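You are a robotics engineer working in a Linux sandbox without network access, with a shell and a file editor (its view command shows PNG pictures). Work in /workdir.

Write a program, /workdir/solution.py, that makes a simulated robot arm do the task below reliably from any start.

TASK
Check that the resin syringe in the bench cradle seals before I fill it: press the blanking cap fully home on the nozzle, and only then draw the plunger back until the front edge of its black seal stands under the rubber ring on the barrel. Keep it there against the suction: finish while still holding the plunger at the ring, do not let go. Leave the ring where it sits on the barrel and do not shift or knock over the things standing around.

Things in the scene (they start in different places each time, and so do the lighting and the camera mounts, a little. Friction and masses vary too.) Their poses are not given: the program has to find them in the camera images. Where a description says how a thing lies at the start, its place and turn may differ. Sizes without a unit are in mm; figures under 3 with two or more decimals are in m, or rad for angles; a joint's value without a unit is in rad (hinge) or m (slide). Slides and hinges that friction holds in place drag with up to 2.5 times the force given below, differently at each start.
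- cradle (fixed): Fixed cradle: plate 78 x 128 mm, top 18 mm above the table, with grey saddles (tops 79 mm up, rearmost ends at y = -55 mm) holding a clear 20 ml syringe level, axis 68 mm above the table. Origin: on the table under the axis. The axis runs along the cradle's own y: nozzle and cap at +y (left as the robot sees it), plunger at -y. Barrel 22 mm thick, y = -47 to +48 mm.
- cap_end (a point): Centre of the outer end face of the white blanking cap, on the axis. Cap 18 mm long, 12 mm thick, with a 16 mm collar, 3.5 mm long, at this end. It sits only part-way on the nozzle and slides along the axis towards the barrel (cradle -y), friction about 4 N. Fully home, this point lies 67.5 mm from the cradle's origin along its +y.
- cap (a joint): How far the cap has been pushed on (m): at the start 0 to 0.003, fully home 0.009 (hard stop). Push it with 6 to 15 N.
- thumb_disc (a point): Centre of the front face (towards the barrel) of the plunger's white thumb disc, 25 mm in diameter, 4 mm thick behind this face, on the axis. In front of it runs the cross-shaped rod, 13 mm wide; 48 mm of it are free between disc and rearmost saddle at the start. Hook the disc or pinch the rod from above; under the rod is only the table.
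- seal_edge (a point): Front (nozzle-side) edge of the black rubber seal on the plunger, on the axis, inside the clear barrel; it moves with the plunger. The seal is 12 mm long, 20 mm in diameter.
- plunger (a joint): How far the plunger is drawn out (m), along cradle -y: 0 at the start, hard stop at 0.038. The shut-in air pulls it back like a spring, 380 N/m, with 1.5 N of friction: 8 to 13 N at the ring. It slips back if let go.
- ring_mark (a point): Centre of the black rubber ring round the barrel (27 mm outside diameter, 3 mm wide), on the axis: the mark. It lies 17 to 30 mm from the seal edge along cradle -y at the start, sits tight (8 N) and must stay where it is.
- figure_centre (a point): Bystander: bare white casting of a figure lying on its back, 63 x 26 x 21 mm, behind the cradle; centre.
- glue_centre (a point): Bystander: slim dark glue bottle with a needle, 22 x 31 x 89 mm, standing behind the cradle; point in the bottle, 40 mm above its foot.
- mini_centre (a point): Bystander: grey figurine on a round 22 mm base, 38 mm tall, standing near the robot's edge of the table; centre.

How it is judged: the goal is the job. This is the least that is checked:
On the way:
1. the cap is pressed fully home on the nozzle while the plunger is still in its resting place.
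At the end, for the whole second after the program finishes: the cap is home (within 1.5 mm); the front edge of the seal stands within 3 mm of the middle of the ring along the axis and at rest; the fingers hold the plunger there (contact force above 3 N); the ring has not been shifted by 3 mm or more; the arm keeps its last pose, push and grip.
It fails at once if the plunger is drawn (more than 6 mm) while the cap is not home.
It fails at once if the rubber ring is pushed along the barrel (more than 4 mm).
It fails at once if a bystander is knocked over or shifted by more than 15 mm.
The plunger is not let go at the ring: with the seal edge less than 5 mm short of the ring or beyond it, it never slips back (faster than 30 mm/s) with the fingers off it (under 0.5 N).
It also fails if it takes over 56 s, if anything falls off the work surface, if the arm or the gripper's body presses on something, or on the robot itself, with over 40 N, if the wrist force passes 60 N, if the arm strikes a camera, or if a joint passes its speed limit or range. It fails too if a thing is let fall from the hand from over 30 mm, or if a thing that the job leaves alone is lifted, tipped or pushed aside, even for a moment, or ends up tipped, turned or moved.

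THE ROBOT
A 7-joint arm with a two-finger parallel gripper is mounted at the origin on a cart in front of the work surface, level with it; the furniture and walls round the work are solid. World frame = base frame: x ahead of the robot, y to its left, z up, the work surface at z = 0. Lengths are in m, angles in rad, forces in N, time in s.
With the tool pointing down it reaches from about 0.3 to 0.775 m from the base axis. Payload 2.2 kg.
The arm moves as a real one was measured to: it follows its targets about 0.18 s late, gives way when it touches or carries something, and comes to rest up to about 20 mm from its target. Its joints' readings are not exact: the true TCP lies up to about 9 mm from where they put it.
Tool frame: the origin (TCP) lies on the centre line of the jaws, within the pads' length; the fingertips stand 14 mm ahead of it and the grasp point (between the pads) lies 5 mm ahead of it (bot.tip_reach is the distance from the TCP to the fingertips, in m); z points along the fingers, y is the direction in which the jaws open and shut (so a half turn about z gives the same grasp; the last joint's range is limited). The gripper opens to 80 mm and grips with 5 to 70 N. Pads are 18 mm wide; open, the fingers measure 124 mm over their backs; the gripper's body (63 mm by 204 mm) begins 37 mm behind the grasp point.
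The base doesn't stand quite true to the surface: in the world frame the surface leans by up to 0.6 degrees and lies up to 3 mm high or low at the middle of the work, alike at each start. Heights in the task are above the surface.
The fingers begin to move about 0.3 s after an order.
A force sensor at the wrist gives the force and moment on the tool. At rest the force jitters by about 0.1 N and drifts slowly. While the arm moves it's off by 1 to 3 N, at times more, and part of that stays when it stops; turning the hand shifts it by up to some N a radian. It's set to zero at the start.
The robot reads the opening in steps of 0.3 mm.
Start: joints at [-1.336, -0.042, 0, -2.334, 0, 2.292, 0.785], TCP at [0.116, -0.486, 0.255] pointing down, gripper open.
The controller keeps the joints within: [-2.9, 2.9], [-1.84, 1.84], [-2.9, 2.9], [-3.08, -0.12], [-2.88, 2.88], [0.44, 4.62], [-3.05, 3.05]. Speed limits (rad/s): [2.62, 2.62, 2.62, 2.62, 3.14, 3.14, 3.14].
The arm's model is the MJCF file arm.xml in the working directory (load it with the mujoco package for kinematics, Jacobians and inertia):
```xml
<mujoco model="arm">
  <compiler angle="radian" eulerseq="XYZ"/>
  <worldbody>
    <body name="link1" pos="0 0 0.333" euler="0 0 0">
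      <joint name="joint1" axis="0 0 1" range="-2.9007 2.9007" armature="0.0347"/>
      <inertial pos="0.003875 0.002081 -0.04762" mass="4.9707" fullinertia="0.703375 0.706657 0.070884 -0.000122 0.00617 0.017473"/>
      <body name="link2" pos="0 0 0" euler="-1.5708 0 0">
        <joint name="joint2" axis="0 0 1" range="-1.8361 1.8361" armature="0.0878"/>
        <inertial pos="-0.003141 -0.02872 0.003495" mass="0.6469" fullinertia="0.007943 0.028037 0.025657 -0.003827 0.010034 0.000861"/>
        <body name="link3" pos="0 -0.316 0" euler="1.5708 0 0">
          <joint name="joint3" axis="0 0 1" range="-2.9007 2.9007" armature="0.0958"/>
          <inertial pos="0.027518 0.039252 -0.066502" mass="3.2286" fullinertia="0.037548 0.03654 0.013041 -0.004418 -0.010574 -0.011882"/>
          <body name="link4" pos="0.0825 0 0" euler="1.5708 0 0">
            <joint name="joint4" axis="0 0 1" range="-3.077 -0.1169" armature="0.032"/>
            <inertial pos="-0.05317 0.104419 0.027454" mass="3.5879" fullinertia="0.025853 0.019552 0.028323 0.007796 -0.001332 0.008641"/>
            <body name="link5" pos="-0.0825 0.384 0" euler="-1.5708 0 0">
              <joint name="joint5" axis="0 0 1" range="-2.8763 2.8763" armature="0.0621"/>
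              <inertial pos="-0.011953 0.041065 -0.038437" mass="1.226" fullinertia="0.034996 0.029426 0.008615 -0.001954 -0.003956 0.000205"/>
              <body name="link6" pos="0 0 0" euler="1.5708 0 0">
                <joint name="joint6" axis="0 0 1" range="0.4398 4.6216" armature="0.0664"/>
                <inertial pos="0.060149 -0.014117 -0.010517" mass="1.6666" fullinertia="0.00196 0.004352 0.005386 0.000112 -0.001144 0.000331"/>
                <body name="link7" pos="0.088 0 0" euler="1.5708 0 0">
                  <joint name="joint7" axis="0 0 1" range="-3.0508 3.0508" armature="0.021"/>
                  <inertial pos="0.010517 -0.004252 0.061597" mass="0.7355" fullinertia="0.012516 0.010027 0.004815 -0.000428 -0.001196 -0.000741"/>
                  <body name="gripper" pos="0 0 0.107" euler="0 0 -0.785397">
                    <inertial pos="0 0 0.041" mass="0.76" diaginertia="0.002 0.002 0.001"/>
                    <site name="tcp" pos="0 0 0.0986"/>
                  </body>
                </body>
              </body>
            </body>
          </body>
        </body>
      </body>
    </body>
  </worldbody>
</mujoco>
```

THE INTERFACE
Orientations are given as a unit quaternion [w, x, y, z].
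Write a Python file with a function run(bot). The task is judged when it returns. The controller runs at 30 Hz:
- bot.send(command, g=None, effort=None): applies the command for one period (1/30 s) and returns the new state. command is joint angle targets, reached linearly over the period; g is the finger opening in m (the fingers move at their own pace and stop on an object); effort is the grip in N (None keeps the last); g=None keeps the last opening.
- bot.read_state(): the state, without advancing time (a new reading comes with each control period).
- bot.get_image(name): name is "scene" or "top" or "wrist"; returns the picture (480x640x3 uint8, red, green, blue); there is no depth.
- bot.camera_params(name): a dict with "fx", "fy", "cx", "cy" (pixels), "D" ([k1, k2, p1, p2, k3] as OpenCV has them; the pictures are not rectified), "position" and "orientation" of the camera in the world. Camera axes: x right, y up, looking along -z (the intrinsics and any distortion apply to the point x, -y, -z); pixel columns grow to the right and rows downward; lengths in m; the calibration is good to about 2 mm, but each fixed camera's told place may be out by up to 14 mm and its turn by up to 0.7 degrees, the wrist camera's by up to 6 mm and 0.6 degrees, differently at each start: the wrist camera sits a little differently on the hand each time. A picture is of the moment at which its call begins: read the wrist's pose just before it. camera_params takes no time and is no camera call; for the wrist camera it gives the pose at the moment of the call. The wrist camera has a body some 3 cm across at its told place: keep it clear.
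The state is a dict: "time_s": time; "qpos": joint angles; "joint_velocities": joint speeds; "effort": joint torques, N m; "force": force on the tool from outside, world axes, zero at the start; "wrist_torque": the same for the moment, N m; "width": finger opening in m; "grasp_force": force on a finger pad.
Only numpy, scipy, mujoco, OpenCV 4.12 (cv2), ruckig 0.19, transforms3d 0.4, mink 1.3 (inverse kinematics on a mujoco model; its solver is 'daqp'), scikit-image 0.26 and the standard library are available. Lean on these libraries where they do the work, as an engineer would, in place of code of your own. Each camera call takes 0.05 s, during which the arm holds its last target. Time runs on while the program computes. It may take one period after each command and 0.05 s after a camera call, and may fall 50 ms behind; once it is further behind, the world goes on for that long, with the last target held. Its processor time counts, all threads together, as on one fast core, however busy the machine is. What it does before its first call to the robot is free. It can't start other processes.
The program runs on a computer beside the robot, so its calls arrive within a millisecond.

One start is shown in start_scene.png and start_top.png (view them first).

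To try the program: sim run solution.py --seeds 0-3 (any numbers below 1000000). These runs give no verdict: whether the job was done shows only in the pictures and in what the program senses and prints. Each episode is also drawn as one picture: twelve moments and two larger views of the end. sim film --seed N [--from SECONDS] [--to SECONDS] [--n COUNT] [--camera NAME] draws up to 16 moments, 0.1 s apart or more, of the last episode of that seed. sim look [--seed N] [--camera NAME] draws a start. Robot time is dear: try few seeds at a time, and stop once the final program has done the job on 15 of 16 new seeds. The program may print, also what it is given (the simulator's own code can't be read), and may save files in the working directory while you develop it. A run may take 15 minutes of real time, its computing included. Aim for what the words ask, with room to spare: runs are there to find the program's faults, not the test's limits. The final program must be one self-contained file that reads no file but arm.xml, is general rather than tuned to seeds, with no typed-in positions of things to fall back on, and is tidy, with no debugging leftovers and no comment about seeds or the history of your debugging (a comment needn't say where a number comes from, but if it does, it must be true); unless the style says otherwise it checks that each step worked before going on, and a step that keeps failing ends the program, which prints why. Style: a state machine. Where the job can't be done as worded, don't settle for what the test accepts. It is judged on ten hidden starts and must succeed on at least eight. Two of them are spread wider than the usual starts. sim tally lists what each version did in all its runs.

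```bash
cd /workdir; ls -la; sim --help; nproc
```

View /workdir/start_scene.png

View /workdir/start_top.png

```text
total 808
drwxr-xr-x  3 agent agent   4096 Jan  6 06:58 .
drwxr-xr-x 23 root  root    4096 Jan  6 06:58 ..
-rw-r--r--  1 agent agent   2541 Jan  1  1970 arm.xml
drwxr-xr-x  2 agent agent   4096 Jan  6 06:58 pics
-rw-r--r--  1 agent agent 329759 Jan  1  1970 start_scene.png
-rw-r--r--  1 agent agent 477838 Jan  1  1970 start_top.png
usage: sim [-h] {run,look,film,tally} ...

positional arguments:
  {run,look,film,tally}

options:
  -h, --help            show this help message and exit
4
```

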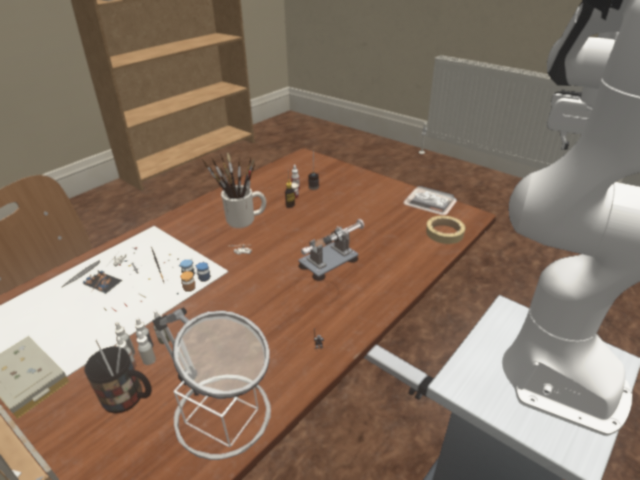

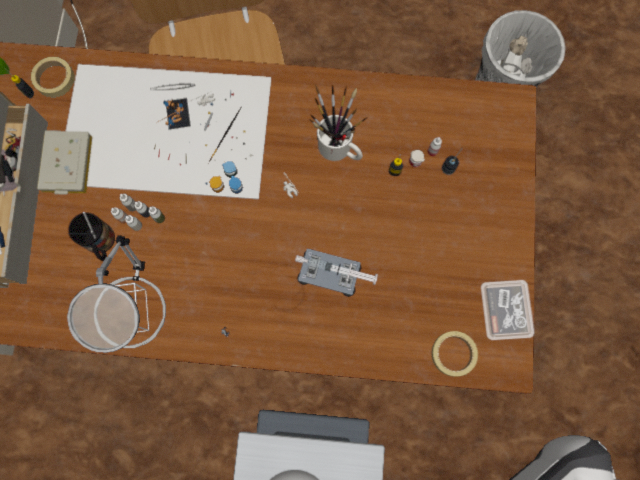

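```bash
cd /workdir; sim run --help; sim look --help; sim film --help; sim tally; ls pics; python -c "
import cv2
a=cv2.imread('start_top.png')[230:320,280:400];cv2.imwrite('z.png',cv2.resize(a,None,fx=8,fy=8,interpolation=cv2.INTER_CUBIC))"; for s in 1 2 3; do sim look --seed $s --camera top; done
```

View /workdir/z.png

```text
usage: sim run [-h] [--seeds SEEDS] [--film] program

positional arguments:
  program

options:
  -h, --help     show this help message and exit
  --seeds SEEDS
  --film
usage: sim look [-h] [--seed SEED] [--camera CAMERA]

options:
  -h, --help       show this help message and exit
  --seed SEED
  --camera CAMERA
usage: sim film [-h] [--seed SEED] [--from START] [--to STOP] [--n N]
                [--camera CAMERA]

options:
  -h, --help       show this help message and exit
  --seed SEED
  --from START
  --to STOP
  --n N
  --camera CAMERA
no runs yet
picture: /workdir/pics/look_1.png
picture: /workdir/pics/look_2.png
picture: /workdir/pics/look_3.png
```

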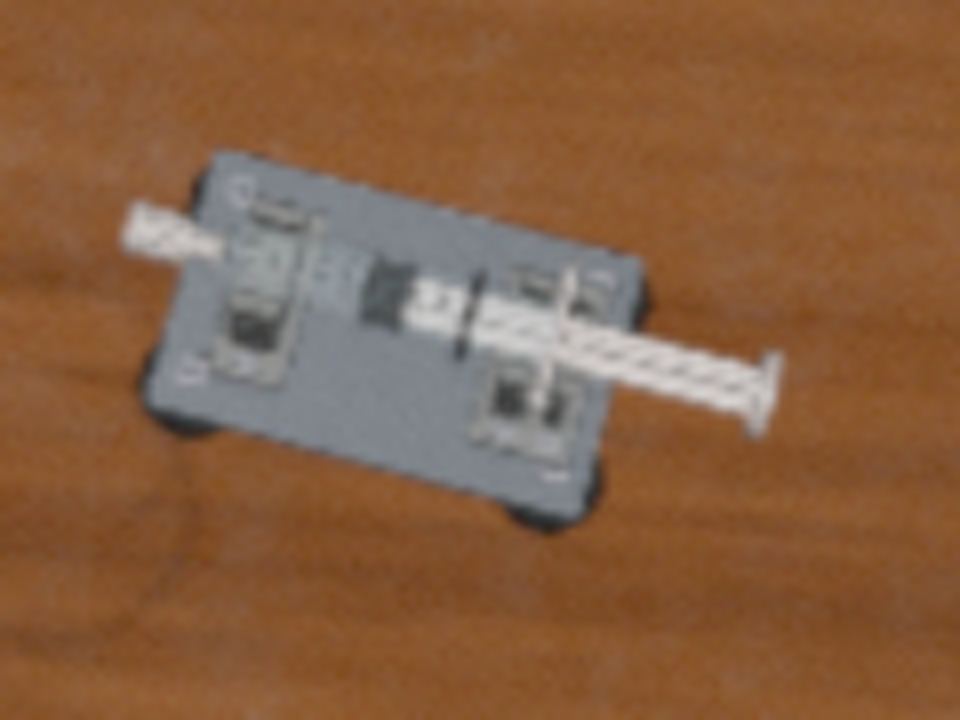

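View /workdir/pics/look_1.png

View /workdir/pics/look_2.png

View /workdir/pics/look_3.png

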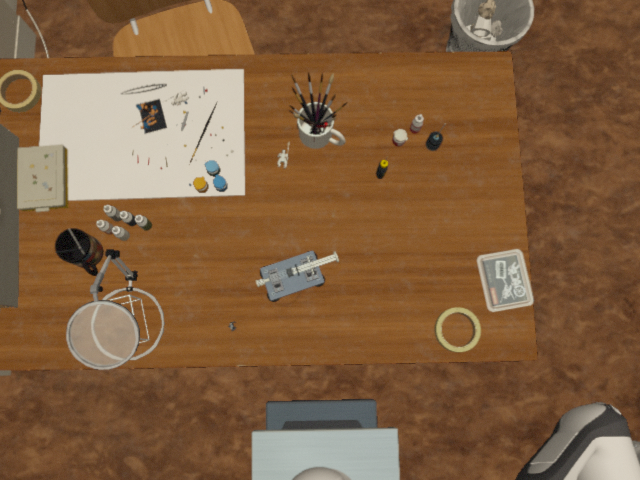

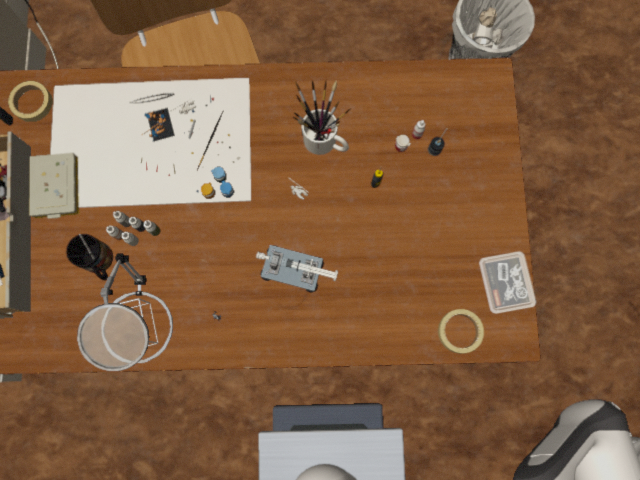

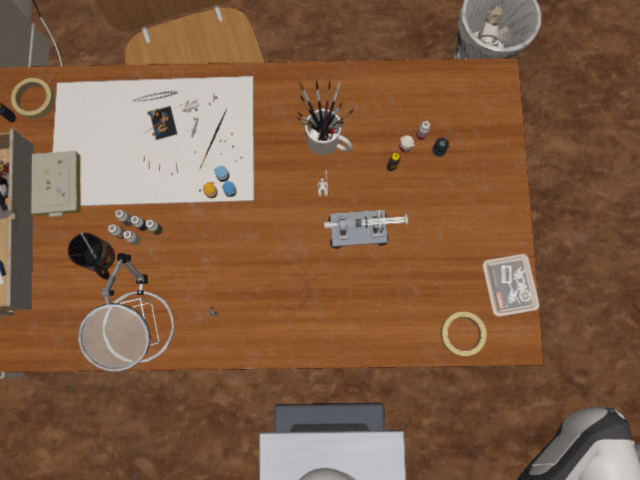

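```bash
cd /workdir; mkdir -p d; cat > p0.py <<'E'
import numpy as np, cv2, pickle, time
def run(bot):
    s=bot.read_state(); print(s, bot.tip_reach, [a for a in dir(bot) if a[0]!='_'])
    o={}
    for n in ('scene','top','wrist'):
        p=bot.camera_params(n); print(n,p); o[n]=(p,bot.get_image(n))
    pickle.dump((s,o),open('d/p0.pkl','wb'))
    cv2.imwrite('d/w0.png',o['wrist'][1][...,::-1])
E
sim run p0.py --seeds 0; ls d pics
```

```text
seed 0: ran (1.45 s)
  peaks (forces smoothed over 0.04 s; joint_speed as a share of its limit): {'wrist_N': 0.05, 'joint_speed': 0.0}
  printed:
    {'time_s': 0.0, 'qpos': array([-1.33610250e+00, -4.11169075e-02,  1.05128438e-04, -2.33649516e+00,
           -1.00725723e-07,  2.29258888e+00,  7.85405072e-01]), 'joint_velocities': array([-6.61158636e-04, -5.44752509e-04, -8.23363137e-04, -7.08203065e-04,
            9.10023567e-05,  9.82680396e-04,  2.13334549e-04]), 'effort': array([ -0.19028198, -27.03162951,  -0.22537418,  21.08724879,
             0.47427848,   2.36030723,   0.03997453]), 'force': array([0., 0., 0.]), 'wrist_torque': array([-0.00151885, -0.00098245, -0.0022846 ]), 'grasp_force': 0.0, 'width': 0.08064} 0.0136 ['IKError', 'camera_params', 'get_image', 'read_state', 'send', 'tip_reach']
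    scene {'fx': 451.75911089560606, 'fy': 451.75911089560606, 'cx': 316.38705857836464, 'cy': 238.8878304959086, 'D': array([-0.07724834,  0.        ,  0.        ,  0.        ,  0.        ]), 'position': array([-0.04736342,  0.64134707,  0.67094316]), 'orientation': array([-0.30336376, -0.17294751,  0.42750687,  0.83384499])}
    top {'fx': 598.3842754686438, 'fy': 598.3842754686438, 'cx': 317.19855373993835, 'cy': 247.61286632416423, 'D': array([-0.01747325,  0.        ,  0.        ,  0.        ,  0.        ]), 'position': array([0.29786447, 0.03270463, 1.35625081]), 'orientation': array([-0.69952892, -0.07470491,  0.07430193,  0.70679395])}
    wrist {'fx': 400.6270870282395, 'fy': 400.6270870282395, 'cx': 315.6956730491943, 'cy': 240.5802593251157, 'D': array([0.01258086, 0.        , 0.        , 0.        , 0.        ]), 'position': array([ 0.13707018, -0.55334117,  0.33180582]), 'orientation': array([-0.11573923,  0.01928821, -0.16634481,  0.97906169])}
1 run
d:
p0.pkl
w0.png

pics:
look_1.png
look_2.png
look_3.png
```

View /workdir/d/w0.png

```bash
cd /workdir; cat > a.py <<'E'
import numpy as np, pickle, mujoco
from scipy.spatial.transform import Rotation as R
np.set_printoptions(precision=4,suppress=True)
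s,o=pickle.load(open('d/p0.pkl','rb'))
m=mujoco.MjModel.from_xml_path('arm.xml');d=mujoco.MjData(m);d.qpos[:]=s['qpos'];mujoco.mj_forward(m,d)
p=d.site_xpos[0];Rt=d.site_xmat[0].reshape(3,3);print(p,Rt)
c=o['wrist'][0];Rc=R.from_quat(c['orientation'],scalar_first=True).as_matrix()@np.diag([1,-1,-1])
print(Rt.T@(c['position']-p),Rt.T@Rc)
E
python a.py
```

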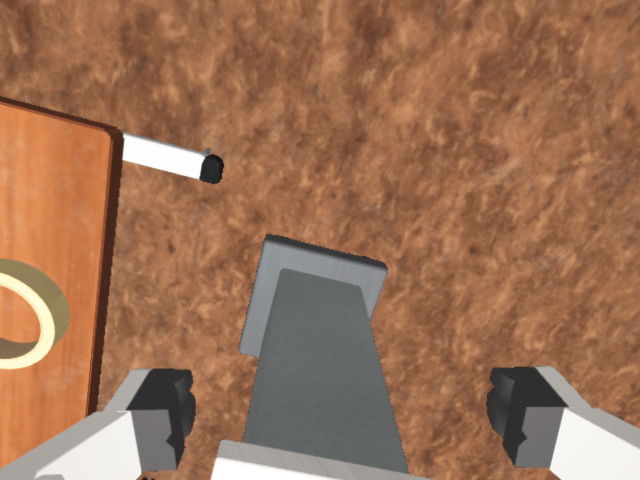

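```text
[ 0.1161 -0.4854  0.2535] [[ 0.2326 -0.9726 -0.0006]
 [-0.9726 -0.2326  0.0027]
 [-0.0028 -0.     -1.    ]]
[ 0.0707 -0.0046 -0.0785] [[ 0.0004 -0.9448 -0.3276]
 [ 1.      0.0006 -0.0006]
 [ 0.0007 -0.3276  0.9448]]
```

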